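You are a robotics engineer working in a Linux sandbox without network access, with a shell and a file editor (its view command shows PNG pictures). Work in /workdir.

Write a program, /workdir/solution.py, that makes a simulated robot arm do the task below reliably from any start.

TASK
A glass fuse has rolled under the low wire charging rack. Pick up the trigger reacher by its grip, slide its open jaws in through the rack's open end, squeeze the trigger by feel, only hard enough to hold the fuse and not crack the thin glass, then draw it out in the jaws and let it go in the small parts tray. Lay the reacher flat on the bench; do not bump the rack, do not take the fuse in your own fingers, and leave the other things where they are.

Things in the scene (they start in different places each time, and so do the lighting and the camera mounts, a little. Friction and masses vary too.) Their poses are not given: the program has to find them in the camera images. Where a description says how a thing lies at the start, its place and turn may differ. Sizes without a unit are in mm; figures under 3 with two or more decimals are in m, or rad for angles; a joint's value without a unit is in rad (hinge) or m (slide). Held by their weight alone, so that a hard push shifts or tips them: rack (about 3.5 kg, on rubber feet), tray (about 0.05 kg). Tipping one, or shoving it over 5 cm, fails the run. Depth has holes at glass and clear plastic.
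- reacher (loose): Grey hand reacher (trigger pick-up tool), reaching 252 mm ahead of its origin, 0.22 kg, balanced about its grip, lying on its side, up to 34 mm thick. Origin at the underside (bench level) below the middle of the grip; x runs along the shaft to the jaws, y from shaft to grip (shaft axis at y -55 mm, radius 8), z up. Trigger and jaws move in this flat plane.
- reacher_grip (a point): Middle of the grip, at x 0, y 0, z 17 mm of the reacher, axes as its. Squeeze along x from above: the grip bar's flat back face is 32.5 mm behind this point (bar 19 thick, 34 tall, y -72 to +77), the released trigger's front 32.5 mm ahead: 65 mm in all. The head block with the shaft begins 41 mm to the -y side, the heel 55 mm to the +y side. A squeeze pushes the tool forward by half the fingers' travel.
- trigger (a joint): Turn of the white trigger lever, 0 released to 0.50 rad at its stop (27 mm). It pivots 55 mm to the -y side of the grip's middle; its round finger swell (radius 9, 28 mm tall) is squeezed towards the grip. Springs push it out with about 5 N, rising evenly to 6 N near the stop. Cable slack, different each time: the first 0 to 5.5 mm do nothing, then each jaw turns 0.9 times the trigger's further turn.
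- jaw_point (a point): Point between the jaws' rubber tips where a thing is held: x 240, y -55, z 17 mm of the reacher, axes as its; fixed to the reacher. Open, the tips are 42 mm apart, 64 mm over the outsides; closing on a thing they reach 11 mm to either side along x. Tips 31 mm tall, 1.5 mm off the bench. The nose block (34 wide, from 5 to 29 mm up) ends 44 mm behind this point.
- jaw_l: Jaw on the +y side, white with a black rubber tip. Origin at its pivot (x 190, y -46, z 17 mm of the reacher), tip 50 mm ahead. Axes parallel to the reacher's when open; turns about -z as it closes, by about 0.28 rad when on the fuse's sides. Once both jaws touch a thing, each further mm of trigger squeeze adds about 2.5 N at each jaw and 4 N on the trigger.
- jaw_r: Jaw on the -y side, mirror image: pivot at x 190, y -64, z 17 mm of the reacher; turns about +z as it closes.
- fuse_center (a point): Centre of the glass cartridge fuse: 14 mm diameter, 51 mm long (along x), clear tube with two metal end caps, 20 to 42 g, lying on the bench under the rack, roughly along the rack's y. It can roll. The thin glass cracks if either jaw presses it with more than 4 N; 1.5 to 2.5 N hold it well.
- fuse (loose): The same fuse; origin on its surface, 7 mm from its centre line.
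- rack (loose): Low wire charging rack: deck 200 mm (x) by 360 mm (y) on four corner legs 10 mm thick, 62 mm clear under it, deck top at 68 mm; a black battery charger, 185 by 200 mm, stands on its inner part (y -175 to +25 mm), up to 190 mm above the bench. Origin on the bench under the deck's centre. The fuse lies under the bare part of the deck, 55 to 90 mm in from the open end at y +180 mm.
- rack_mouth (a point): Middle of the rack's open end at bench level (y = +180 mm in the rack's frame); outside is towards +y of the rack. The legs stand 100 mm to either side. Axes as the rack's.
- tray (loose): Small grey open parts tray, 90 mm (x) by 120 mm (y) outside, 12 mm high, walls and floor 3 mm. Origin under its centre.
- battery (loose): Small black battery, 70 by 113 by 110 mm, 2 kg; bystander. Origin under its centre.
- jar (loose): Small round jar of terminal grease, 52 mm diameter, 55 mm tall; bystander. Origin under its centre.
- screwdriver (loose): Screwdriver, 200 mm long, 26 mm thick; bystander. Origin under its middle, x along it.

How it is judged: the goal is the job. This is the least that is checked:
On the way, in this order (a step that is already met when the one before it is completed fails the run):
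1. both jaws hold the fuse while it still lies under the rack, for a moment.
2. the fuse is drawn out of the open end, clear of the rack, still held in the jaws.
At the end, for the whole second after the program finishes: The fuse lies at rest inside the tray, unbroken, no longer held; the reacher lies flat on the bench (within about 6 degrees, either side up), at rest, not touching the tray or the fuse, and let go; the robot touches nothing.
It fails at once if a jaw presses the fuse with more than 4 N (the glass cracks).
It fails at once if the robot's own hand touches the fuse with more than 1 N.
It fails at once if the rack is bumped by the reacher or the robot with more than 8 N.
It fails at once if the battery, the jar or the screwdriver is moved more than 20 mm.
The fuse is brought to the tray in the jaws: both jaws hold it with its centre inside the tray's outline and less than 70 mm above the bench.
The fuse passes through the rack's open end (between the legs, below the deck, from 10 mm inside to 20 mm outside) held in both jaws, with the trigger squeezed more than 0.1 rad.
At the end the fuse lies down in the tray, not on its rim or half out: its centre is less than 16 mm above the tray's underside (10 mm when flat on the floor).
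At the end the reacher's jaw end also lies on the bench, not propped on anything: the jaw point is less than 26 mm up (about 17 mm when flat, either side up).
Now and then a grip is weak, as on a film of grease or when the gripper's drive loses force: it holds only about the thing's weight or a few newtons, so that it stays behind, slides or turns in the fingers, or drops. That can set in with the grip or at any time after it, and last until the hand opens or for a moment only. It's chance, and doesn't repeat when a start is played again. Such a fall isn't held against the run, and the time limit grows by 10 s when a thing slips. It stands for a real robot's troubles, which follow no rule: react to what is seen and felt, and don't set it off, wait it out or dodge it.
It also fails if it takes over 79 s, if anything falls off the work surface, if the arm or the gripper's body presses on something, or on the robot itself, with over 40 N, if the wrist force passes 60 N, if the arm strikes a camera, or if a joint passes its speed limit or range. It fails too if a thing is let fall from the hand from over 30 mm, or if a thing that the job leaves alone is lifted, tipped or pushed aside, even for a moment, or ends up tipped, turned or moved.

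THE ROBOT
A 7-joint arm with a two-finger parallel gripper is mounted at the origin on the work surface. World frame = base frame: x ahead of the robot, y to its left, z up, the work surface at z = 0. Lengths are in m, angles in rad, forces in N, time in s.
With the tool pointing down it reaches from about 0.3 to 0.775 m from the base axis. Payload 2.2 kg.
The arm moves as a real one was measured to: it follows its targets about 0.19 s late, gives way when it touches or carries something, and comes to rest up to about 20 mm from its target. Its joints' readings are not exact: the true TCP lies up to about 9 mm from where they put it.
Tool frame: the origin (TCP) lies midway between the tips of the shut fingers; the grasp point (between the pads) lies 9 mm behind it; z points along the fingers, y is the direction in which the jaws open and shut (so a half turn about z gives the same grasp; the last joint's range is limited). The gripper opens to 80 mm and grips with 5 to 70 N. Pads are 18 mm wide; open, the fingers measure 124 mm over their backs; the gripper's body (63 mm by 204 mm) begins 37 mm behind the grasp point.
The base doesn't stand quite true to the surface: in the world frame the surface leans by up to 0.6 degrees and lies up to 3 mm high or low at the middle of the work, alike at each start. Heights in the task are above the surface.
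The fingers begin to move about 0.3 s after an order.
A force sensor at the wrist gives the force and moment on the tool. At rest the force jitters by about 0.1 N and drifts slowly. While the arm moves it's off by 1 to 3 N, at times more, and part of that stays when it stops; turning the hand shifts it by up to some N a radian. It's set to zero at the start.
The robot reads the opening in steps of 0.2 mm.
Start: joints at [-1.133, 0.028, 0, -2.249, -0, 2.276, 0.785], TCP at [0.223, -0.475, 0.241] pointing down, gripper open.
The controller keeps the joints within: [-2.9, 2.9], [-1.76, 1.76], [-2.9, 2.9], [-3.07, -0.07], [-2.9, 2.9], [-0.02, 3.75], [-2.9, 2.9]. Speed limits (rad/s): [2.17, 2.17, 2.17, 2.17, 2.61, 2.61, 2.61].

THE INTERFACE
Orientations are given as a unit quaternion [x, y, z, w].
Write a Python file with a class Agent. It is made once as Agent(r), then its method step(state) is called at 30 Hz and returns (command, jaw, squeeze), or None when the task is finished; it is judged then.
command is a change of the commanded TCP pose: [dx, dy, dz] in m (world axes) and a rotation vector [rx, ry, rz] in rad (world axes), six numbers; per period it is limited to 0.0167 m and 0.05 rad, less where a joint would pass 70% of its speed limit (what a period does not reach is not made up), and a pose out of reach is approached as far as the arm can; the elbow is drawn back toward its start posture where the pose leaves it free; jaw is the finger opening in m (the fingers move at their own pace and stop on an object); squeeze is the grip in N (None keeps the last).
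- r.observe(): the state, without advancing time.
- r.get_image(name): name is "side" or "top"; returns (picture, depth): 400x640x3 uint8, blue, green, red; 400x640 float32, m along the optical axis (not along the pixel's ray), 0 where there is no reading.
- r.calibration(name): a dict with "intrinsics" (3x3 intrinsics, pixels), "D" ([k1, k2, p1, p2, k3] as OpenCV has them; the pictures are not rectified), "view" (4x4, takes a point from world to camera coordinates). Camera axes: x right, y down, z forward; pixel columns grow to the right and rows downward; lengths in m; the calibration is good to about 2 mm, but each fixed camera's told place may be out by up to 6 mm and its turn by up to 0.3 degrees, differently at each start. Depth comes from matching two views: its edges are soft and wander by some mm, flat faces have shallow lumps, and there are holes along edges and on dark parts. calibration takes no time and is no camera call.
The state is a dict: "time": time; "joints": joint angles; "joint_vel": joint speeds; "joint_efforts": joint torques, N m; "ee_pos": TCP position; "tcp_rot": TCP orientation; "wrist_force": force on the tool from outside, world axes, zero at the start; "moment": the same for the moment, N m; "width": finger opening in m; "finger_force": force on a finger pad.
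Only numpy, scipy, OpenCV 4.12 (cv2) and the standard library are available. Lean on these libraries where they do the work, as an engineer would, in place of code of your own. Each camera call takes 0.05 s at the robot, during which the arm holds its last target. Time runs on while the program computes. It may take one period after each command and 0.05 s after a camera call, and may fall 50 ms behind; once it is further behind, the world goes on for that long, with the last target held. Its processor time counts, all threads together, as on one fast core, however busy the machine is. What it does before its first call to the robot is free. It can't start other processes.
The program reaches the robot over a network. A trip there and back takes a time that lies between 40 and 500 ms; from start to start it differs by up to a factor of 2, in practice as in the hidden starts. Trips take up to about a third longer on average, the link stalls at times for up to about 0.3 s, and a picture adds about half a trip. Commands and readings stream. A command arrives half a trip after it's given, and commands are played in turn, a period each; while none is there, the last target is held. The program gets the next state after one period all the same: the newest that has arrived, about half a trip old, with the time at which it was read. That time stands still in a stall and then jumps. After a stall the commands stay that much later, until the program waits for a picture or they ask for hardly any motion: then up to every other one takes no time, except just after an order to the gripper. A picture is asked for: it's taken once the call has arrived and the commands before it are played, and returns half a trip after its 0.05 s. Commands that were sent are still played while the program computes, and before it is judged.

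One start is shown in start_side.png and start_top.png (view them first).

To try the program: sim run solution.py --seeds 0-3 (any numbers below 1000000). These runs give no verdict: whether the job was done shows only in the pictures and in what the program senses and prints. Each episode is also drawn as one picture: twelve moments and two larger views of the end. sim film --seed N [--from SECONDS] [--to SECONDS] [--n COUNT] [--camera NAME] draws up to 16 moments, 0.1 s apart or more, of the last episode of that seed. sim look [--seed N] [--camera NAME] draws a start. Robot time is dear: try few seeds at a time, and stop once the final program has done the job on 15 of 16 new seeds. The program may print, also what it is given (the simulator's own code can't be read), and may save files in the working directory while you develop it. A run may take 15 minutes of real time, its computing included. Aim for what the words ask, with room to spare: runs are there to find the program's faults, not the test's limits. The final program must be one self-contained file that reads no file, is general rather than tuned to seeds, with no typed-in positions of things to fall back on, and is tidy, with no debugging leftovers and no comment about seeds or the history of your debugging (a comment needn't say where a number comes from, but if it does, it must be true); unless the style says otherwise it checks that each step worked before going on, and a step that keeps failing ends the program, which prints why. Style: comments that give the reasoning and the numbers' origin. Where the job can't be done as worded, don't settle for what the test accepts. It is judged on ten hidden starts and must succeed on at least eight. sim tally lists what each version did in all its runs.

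View /workdir/start_side.png

View /workdir/start_top.png

```bash
cd /workdir; ls -la; sim --help; sim run --help; sim look --help; sim film --help; nproc; python3 -V
```

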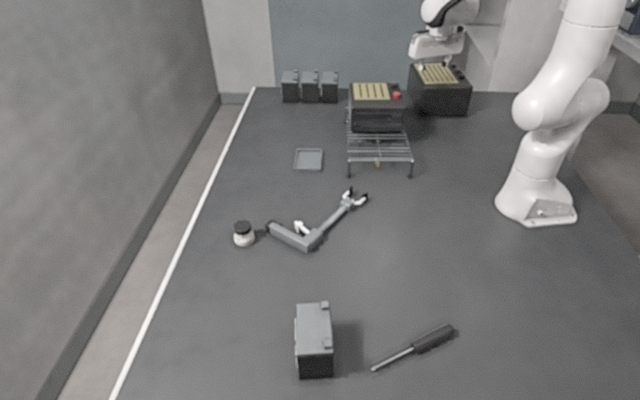

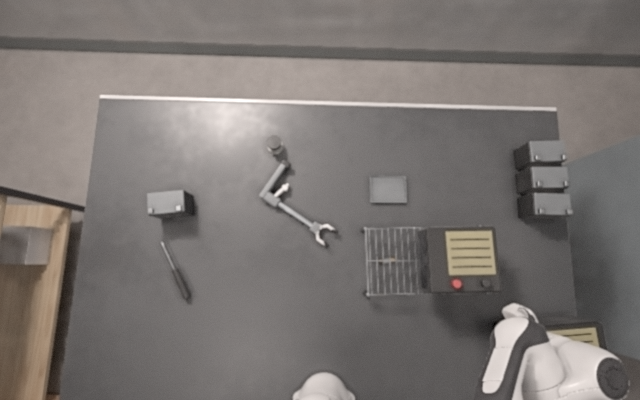

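```text
total 612
drwxr-xr-x  3 agent agent   4096 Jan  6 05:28 .
drwxr-xr-x 23 root  root    4096 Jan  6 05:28 ..
drwxr-xr-x  2 agent agent   4096 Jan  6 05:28 pics
-rw-r--r--  1 agent agent 324527 Jan  1  1970 start_side.png
-rw-r--r--  1 agent agent 285489 Jan  1  1970 start_top.png
usage: sim [-h] {run,look,film,tally} ...

positional arguments:
  {run,look,film,tally}

options:
  -h, --help            show this help message and exit
usage: sim run [-h] [--seeds SEEDS] [--film] program

positional arguments:
  program

options:
  -h, --help     show this help message and exit
  --seeds SEEDS
  --film
usage: sim look [-h] [--seed SEED] [--camera CAMERA]

options:
  -h, --help       show this help message and exit
  --seed SEED
  --camera CAMERA
usage: sim film [-h] [--seed SEED] [--from START] [--to STOP] [--n N]
                [--camera CAMERA]

options:
  -h, --help       show this help message and exit
  --seed SEED
  --from START
  --to STOP
  --n N
  --camera CAMERA
4
Python 3.13.15
```

```bash
cd /workdir; mkdir -p data; cat > cap.py <<'E'
import numpy as np, pickle, os, time
class Agent:
    def __init__(s,r):
        s.r=r; d={}
        d['s0']=r.observe()
        for n in ('side','top'):
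            d[n]=[r.get_image(n) for _ in range(3)]; d[n+'_cal']=r.calibration(n)
        d['s1']=r.observe()
        print(d['s0'],d['s1']['time'],d['side_cal'],d['top_cal'])
        pickle.dump(d,open('data/cap_%d.pkl'%time.time_ns(),'wb'))
    def step(s,st): return None
E
time sim run cap.py --seeds 0-7 | cut -c1-300 | head -80; ls data pics
```

```text
seed 0: ran (2.13 s)
  peaks (forces smoothed over 0.04 s; joint_speed as a share of its limit): {'wrist_N': 0.08, 'joint_speed': 0.0}
  printed:
    {'time': 0.0, 'joints': array([-1.13310139e+00,  3.35961433e-02,  1.02565076e-04, -2.24844581e+00,
           -1.40640895e-07,  2.27635644e+00,  7.85402454e-01]), 'joint_vel': array([-1.28647504e-03, -4.69154959e-04, -1.37233792e-03,  3.63554384e-04,
            8.79332068e-04,  1.87687259e-03,  1.86204641e-05]), 'joint_efforts': array([ 1.86745933e-01, -3.02158871e+01,  2.27049762e-01,  2.13433921e+01,
            4.71245026e-01,  2.43902565e+00, -1.51953803e-03]), 'ee_pos': array([ 0.22239085, -0.47509939,  0.23818485]), 'tcp_rot': array([ 0.84377998, -0.53668171, -0.00239778, -0.00152705]), 'wrist_force': array([0., 0., 0.]), 'moment': array([-0.00212999, -0.00137776, -0.00320384]), 'finger_forc
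           [  0.        , 397.60481165, 195.08702512],
           [  0.        ,   0.        ,   1.        ]]), 'D': array([-0.02060206,  0.        ,  0.        ,  0.        ,  0.        ]), 'view': array([[-0.99533792, -0.09381969,  0.02236728,  0.59158431],
           [-0.07459236,  0.60177971, -0.79517115,  0.06190954],
           [ 0.06114254, -0.79313243, -0.60597239,  1.15651809],
           [ 0.        ,  0.        ,  0.        ,  1.        ]])} {'intrinsics': array([[359.29966072,   0.        , 317.02195873],
           [  0.        , 359.29966072, 200.85952786],
           [  0.        ,   0.        ,   1.        ]]), 'D': array([0.00678938, 0.        , 0.        , 0.        , 0.        ]), 'view': array([[-0.00728765, -0.99996095,  0.00499944,  0.03038038],
           [-0.9868273 ,  0.00638374, -0.16165127,  0.59101094],
           [ 0.16161304, -0.00611164, -0.98683528,  1.09193113],
           [ 0.        ,  0.        ,  0.        ,  1.        ]])}
seed 1: ran (2.45 s)
  peaks (forces smoothed over 0.04 s; joint_speed as a share of its limit): {'wrist_N': 0.08, 'joint_speed': 0.0}
  printed:
    {'time': 0.0, 'joints': array([-1.13309984e+00,  3.35975599e-02,  1.00409454e-04, -2.24844735e+00,
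            2.96001742e-07,  2.27636053e+00,  7.85399399e-01]), 'joint_vel': array([-1.09719209e-03,  1.15559620e-05,  1.09722579e-03,  1.48334303e-03,
            1.04181383e-03,  8.94346309e-04,  3.89460264e-04]), 'joint_efforts': array([ 1.87607996e-01, -3.02094726e+01,  2.30133480e-01,  2.13510279e+01,
            4.76959044e-01,  2.44148930e+00, -1.61997295e-03]), 'ee_pos': array([ 0.22239066, -0.47509963,  0.2381838 ]), 'tcp_rot': array([ 0.84378056, -0.5366808 , -0.00239723, -0.00152686]), 'wrist_force': array([0., 0., 0.]), 'moment': array([ 0.00316158, -0.00723356,  0.00214012]), 'finger_forc
           [  0.        , 397.60481165, 195.08702512],
           [  0.        ,   0.        ,   1.        ]]), 'D': array([-0.02060206,  0.        ,  0.        ,  0.        ,  0.        ]), 'view': array([[-0.99789611, -0.06380477, -0.01150213,  0.59052957],
           [-0.02997908,  0.6114154 , -0.79074171,  0.02887808],
           [ 0.05748567, -0.78873326, -0.61204186,  1.17894228],
           [ 0.        ,  0.        ,  0.        ,  1.        ]])} {'intrinsics': array([[359.29966072,   0.        , 317.02195873],
           [  0.        , 359.29966072, 200.85952786],
           [  0.        ,   0.        ,   1.        ]]), 'D': array([0.00678938, 0.        , 0.        , 0.        , 0.        ]), 'view': array([[-1.98970336e-02, -9.99801532e-01, -1.00247703e-03,
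             5.28595263e-02],
           [-9.85232628e-01,  1.97776283e-02, -1.70075027e-01,
             5.86050202e-01],
           [ 1.70061099e-01, -2.39631545e-03, -9.85430607e-01,
             1.11052120e+00],
           [ 0.00000000e+00,  0.00000000e+00,  0.00000000e+00,
             1.00000000e+00]])}
seed 2: ran (2.1 s)
  peaks (forces smoothed over 0.04 s; joint_speed as a share of its limit): {'wrist_N': 0.08, 'joint_speed': 0.0}
  printed:
    {'time': 0.0, 'joints': array([-1.13309776e+00,  3.35976128e-02,  1.01403588e-04, -2.24844595e+00,
           -1.38568809e-06,  2.27636177e+00,  7.85400429e-01]), 'joint_vel': array([ 8.14824656e-04,  5.28007762e-04,  4.75378573e-04, -5.80107281e-04,
            8.82023748e-04,  2.33881274e-04, -1.06606436e-05]), 'joint_efforts': array([ 1.86630211e-01, -3.02153604e+01,  2.20546397e-01,  2.13433221e+01,
            4.73002366e-01,  2.43946100e+00, -8.45790998e-03]), 'ee_pos': array([ 0.22239231, -0.47509978,  0.23818448]), 'tcp_rot': array([ 0.84378141, -0.53667948, -0.00239647, -0.00152564]), 'wrist_force': array([0., 0., 0.]), 'moment': array([ 0.00079623,  0.004154  , -0.00226243]), 'finger_forc
           [  0.        , 397.60481165, 195.08702512],
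           [  0.        ,   0.        ,   1.        ]]), 'D': array([-0.02060206,  0.        ,  0.        ,  0.        ,  0.        ]), 'view': array([[-0.9947826 , -0.10167157,  0.00839421,  0.60656699],
           [-0.06919336,  0.61195986, -0.78785621,  0.06112834],
           [ 0.07496566, -0.78432648, -0.61580202,  1.18526034],
           [ 0.        ,  0.        ,  0.        ,  1.        ]])} {'intrinsics': array([[359.29966072,   0.        , 317.02195873],
           [  0.        , 359.29966072, 200.85952786],
           [  0.        ,   0.        ,   1.        ]]), 'D': array([0.00678938, 0.        , 0.        , 0.        , 0.        ]), 'view': array([[ 0.01457863, -0.99942663,  0.03055949,  0.01836116],
           [-0.98609498, -0.01943068, -0.16504282,  0.59458575],
           [ 0.16554198, -0.02772846, -0.98581285,  1.11754093],
           [ 0.        ,  0.        ,  0.        ,  1.        ]])}
seed 3: ran (2.11 s)
  peaks (forces smoothed over 0.04 s; joint_speed as a share of its limit): {'wrist_N': 0.08, 'joint_speed': 0.0}
  printed:
    {'time': 0.0, 'joints': array([-1.13309926e+00,  3.35973347e-02,  9.98597476e-05, -2.24844613e+00,
            2.37635653e-06,  2.27635972e+00,  7.85400917e-01]), 'joint_vel': array([ 0.00013916,  0.00078347, -0.00055578, -0.00027873,  0.00025491,
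           -0.00087577, -0.00017946]), 'joint_efforts': array([ 1.93142672e-01, -3.02126212e+01,  2.23895374e-01,  2.13374640e+01,
            4.72835599e-01,  2.44318418e+00, -2.81224700e-04]), 'ee_pos': array([ 0.22239102, -0.47509984,  0.23818437]), 'tcp_rot': array([ 0.8437798 , -0.536682  , -0.00239654, -0.00152735]), 'wrist_force': array([0., 0., 0.]), 'moment': array([-0.00210417, -0.00292518, -0.00447311]), 'finger_forc
           [  0.        , 397.60481165, 195.08702512],
           [  0.        ,   0.        ,   1.        ]]), 'D': array([-0.02060206,  0.        ,  0.        ,  0.        ,  0.        ]), 'view': array([[-0.99589117, -0.08956165,  0.01339718,  0.57626065],
           [-0.06305652,  0.57963573, -0.81243233,  0.0747943 ],
           [ 0.06499729, -0.80993897, -0.58290155,  1.17430771],
           [ 0.        ,  0.        ,  0.        ,  1.        ]])} {'intrinsics': array([[359.29966072,   0.        , 317.02195873],
           [  0.        , 359.29966072, 200.85952786],
           [  0.        ,   0.        ,   1.        ]]), 'D': array([0.00678938, 0.        , 0.        , 0.        , 0.        ]), 'view': array([[ 0.02317224, -0.99972393, -0.00388669,  0.03915328],
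           [-0.99051085, -0.02243155, -0.13559157,  0.57387486],
           [ 0.13546696,  0.00699177, -0.99075719,  1.1326508 ],
           [ 0.        ,  0.        ,  0.        ,  1.        ]])}
seed 4: ran (2.46 s)
  peaks (forces smoothed over 0.04 s; joint_speed as a share of its limit): {'wrist_N': 0.08, 'joint_speed': 0.0}
  printed:
    {'time': 0.0, 'joints': array([-1.13309948e+00,  3.35976250e-02,  1.00967108e-04, -2.24844489e+00,
            6.18435103e-07,  2.27635961e+00,  7.85397562e-01]), 'joint_vel': array([-0.00036632, -0.00050788, -0.00089458,  0.00066883,  0.00075135,
           -0.00034747, -0.00018282]), 'joint_efforts': array([ 1.88932191e-01, -3.02205517e+01,  2.21551282e-01,  2.13444985e+01,
            4.69917531e-01,  2.44790565e+00, -1.00118388e-02]), 'ee_pos': array([ 0.22239146, -0.47510013,  0.23818474]), 'tcp_rot': array([ 0.84378125, -0.53667973, -0.00239653, -0.00152658]), 'wrist_force': array([0., 0., 0.]), 'moment': array([ 0.00830842, -0.00596746,  0.0089223 ]), 'finger_forc
           [  0.        , 397.60481165, 195.08702512],
data:
cap_1799213362340850535.pkl
cap_1799213362348206041.pkl
cap_1799213362370620367.pkl
cap_1799213362462462412.pkl
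cap_1799213366562123155.pkl
cap_1799213366580092097.pkl
cap_1799213366606393176.pkl
cap_1799213366664206018.pkl

pics:

real	0m8.502s
user	0m0.021s
sys	0m0.009s
```

```bash
cd /workdir; cat > v.py <<'E'
import pickle,glob,cv2,numpy as np
D=[pickle.load(open(f,'rb')) for f in sorted(glob.glob('data/cap_*'))]
print(D[0]['s0'])
for n in ('top','side'):
    cv2.imwrite(f'm_{n}.png',np.vstack([np.hstack([D[2*i+j][n][0][0] for j in range(2)]) for i in range(4)]))
for d in D: print(d['s1']['time'],[np.round(np.linalg.inv(d[n+'_cal']['view'])[:3,3],3) for n in ('top','side')])
E
python3 v.py; python3 -c "import matplotlib"
```

View /workdir/m_top.png

View /workdir/m_side.png

```text
{'time': 0.0, 'joints': array([-1.13309776e+00,  3.35976128e-02,  1.01403588e-04, -2.24844595e+00,
       -1.38568809e-06,  2.27636177e+00,  7.85400429e-01]), 'joint_vel': array([ 8.14824656e-04,  5.28007762e-04,  4.75378573e-04, -5.80107281e-04,
        8.82023748e-04,  2.33881274e-04, -1.06606436e-05]), 'joint_efforts': array([ 1.86630211e-01, -3.02153604e+01,  2.20546397e-01,  2.13433221e+01,
        4.73002366e-01,  2.43946100e+00, -8.45790998e-03]), 'ee_pos': array([ 0.22239231, -0.47509978,  0.23818448]), 'tcp_rot': array([ 0.84378141, -0.53667948, -0.00239647, -0.00152564]), 'wrist_force': array([0., 0., 0.]), 'moment': array([ 0.00079623,  0.004154  , -0.00226243]), 'finger_force': 0.0, 'width': 0.080541}
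0.775 [array([0.401, 0.061, 1.199]), array([0.519, 0.954, 0.773])]
0.8 [array([0.407, 0.033, 1.173]), array([0.523, 0.936, 0.737])]
0.7833 [array([0.414, 0.044, 1.2  ]), array([0.502, 0.959, 0.738])]
1.1083 [array([0.39 , 0.044, 1.194]), array([0.522, 0.95 , 0.751])]
1.025 [array([0.386, 0.034, 1.178]), array([0.504, 0.931, 0.757])]
1.1167 [array([0.391, 0.031, 1.197]), array([0.538, 0.923, 0.766])]
1.1917 [array([0.399, 0.056, 1.185]), array([0.505, 0.947, 0.757])]
1.325 [array([0.427, 0.03 , 1.187]), array([0.523, 0.936, 0.75 ])]
Traceback (most recent call last):
  File "<string>", line 1, in <module>
    import matplotlib
ModuleNotFoundError: No module named 'matplotlib'
```

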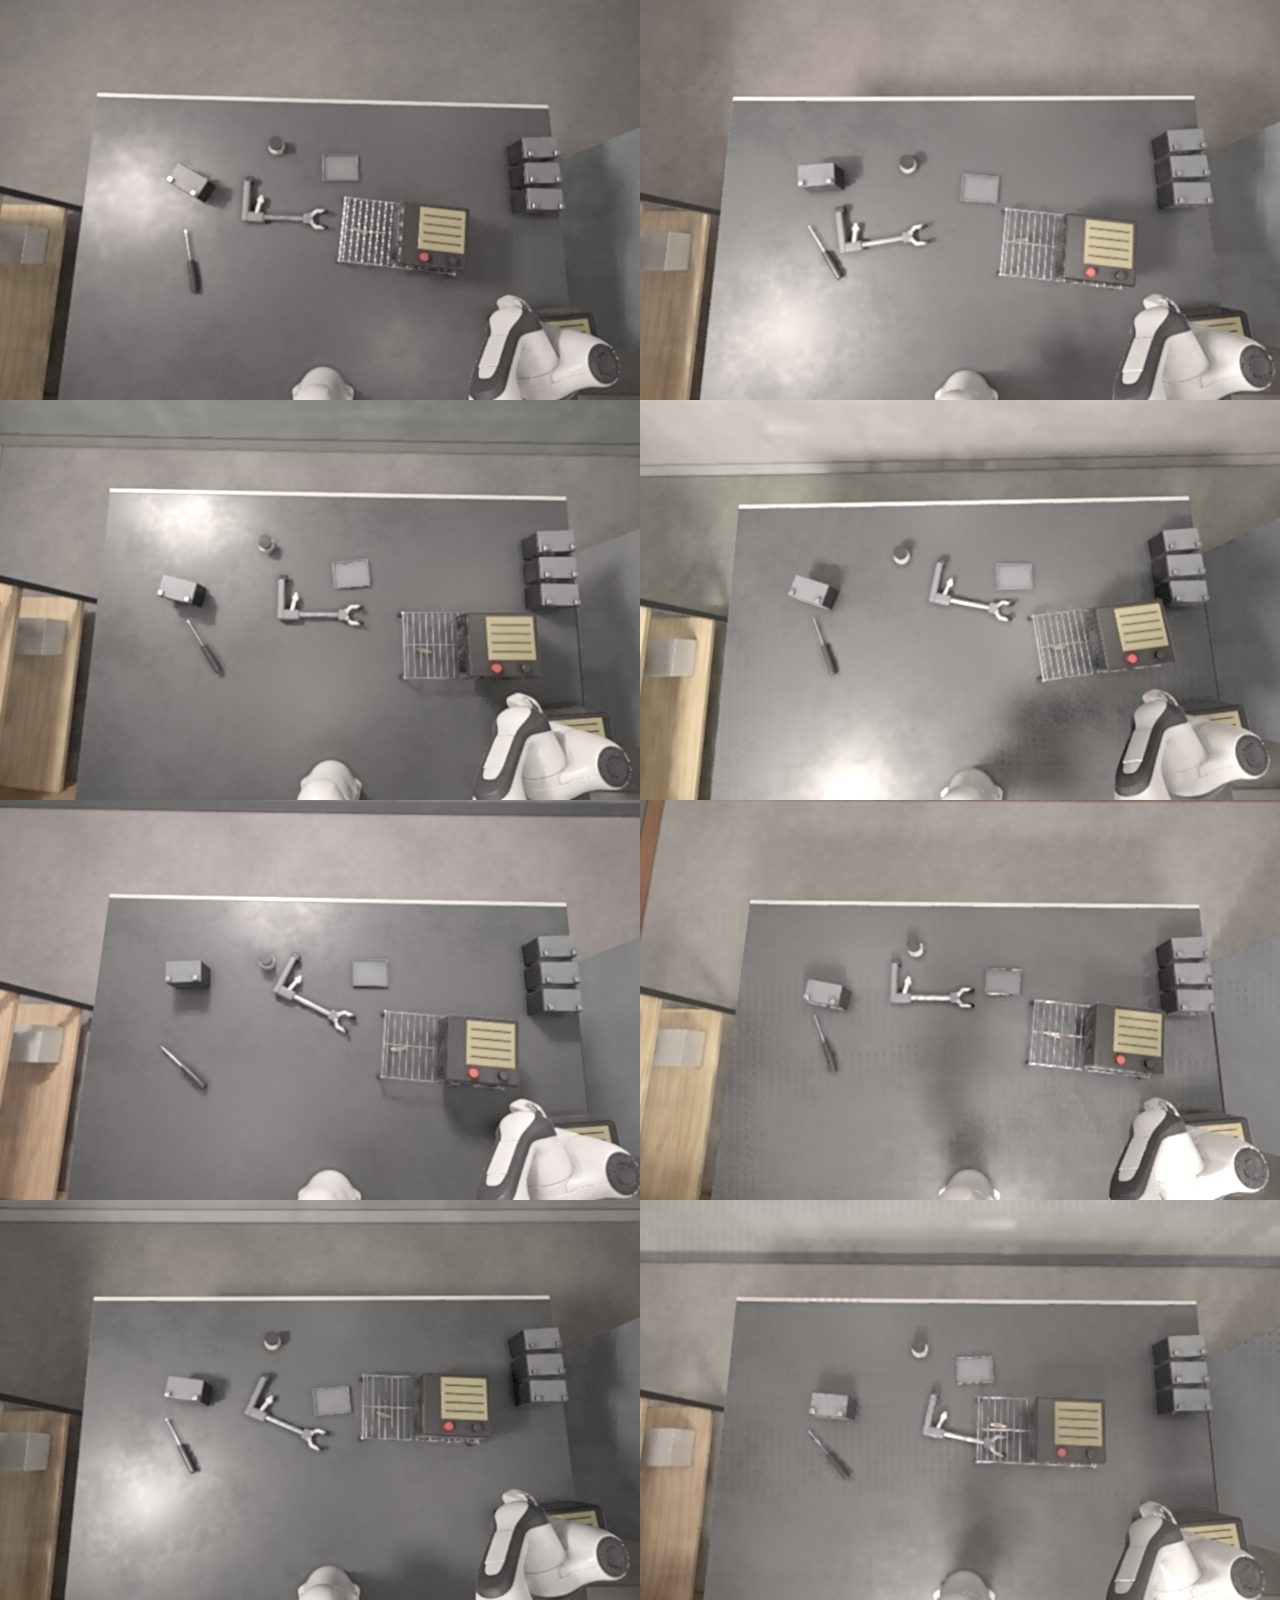

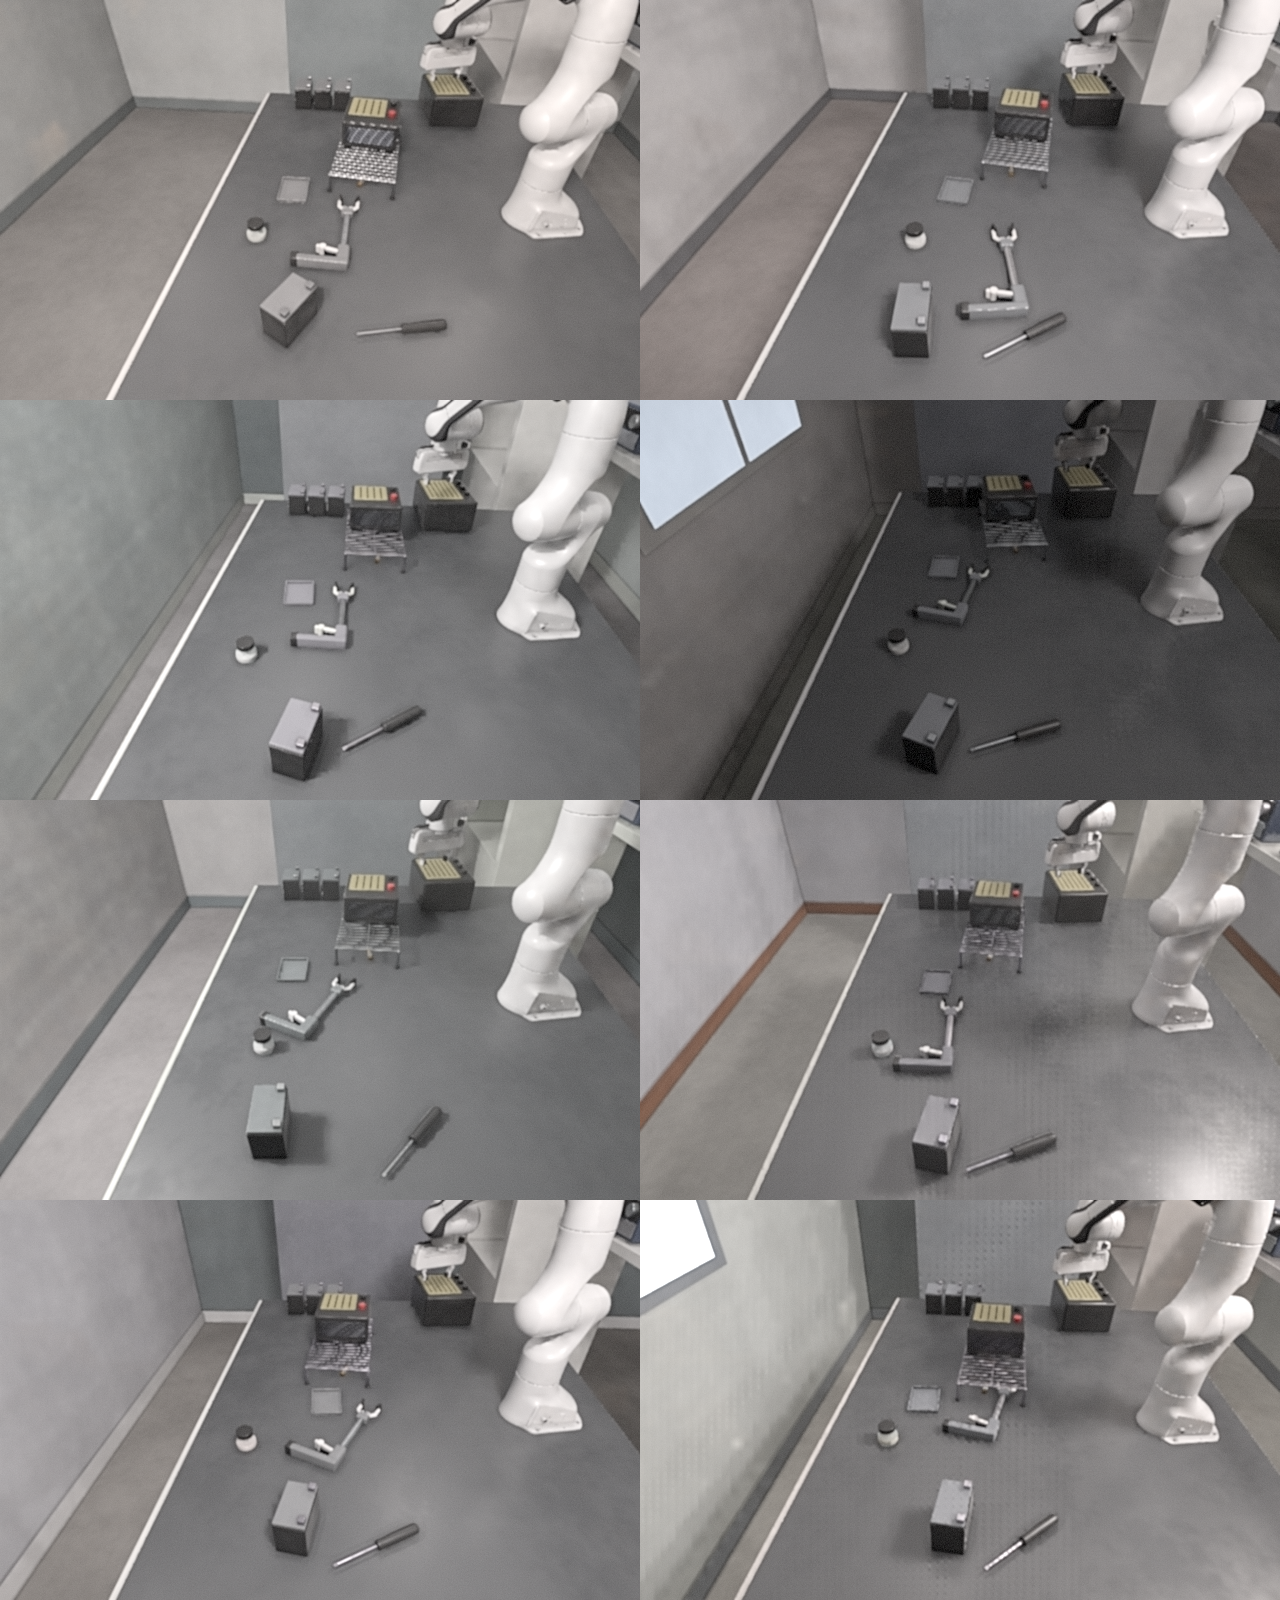

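```bash
cd /workdir; cat > u.py <<'E'
import pickle,glob,cv2,numpy as np
def load(): return [pickle.load(open(f,'rb')) for f in sorted(glob.glob('data/cap_*'))]
def proj(cal,P):
    V=cal['view'];c=P@V[:3,:3].T+V[:3,3];x=c[...,:2]/c[...,2:];r2=(x**2).sum(-1,keepdims=True)
    x=x*(1+cal['D'][0]*r2);K=cal['intrinsics'];return x*[K[0,0],K[1,1]]+K[:2,2]
def cloud(cal,d):
    u,v=np.meshgrid(np.arange(640.),np.arange(400.));n=cv2.undistortPoints(np.dstack([u,v]).reshape(-1,1,2),cal['intrinsics'],cal['D']).reshape(400,640,2)
    c=np.dstack([n*d[...,None],d]);T=np.linalg.inv(cal['view']);return c@T[:3,:3].T+T[:3,3]
E
cat > v.py <<'E'
from u import *
D=load()
rows=[]
for i in (0,3,5,7):
    d=D[i];im,dp=d['top'][0];P=cloud(d['top_cal'],dp)
    h=cv2.applyColorMap(np.clip((P[...,2]+.01)/.09*255,0,255).astype(np.uint8),cv2.COLORMAP_JET);h[dp==0]=0
    rows.append(np.hstack([cv2.resize(a[130:290,220:480],None,fx=3,fy=3,interpolation=cv2.INTER_CUBIC) for a in (im,h)]))
cv2.imwrite('a.png',np.vstack(rows))
rows=[]
for i in (0,3,5,7):
    d=D[i];im,dp=d['side'][0];P=cloud(d['side_cal'],dp)
    h=cv2.applyColorMap(np.clip((P[...,2]+.01)/.09*255,0,255).astype(np.uint8),cv2.COLORMAP_JET);h[dp==0]=0
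    rows.append(np.hstack([cv2.resize(a[120:280,220:480],None,fx=3,fy=3,interpolation=cv2.INTER_CUBIC) for a in (im,h)]))
cv2.imwrite('b.png',np.vstack(rows))
d=D[0]
print(np.std(d['top'][0][0].astype(float)-d['top'][1][0]),np.median(abs(d['top'][0][1]-d['top'][1][1])))
E
python3 v.py
```

View /workdir/a.png

View /workdir/b.png

```text
2.063626112659249 0.0032679439
```

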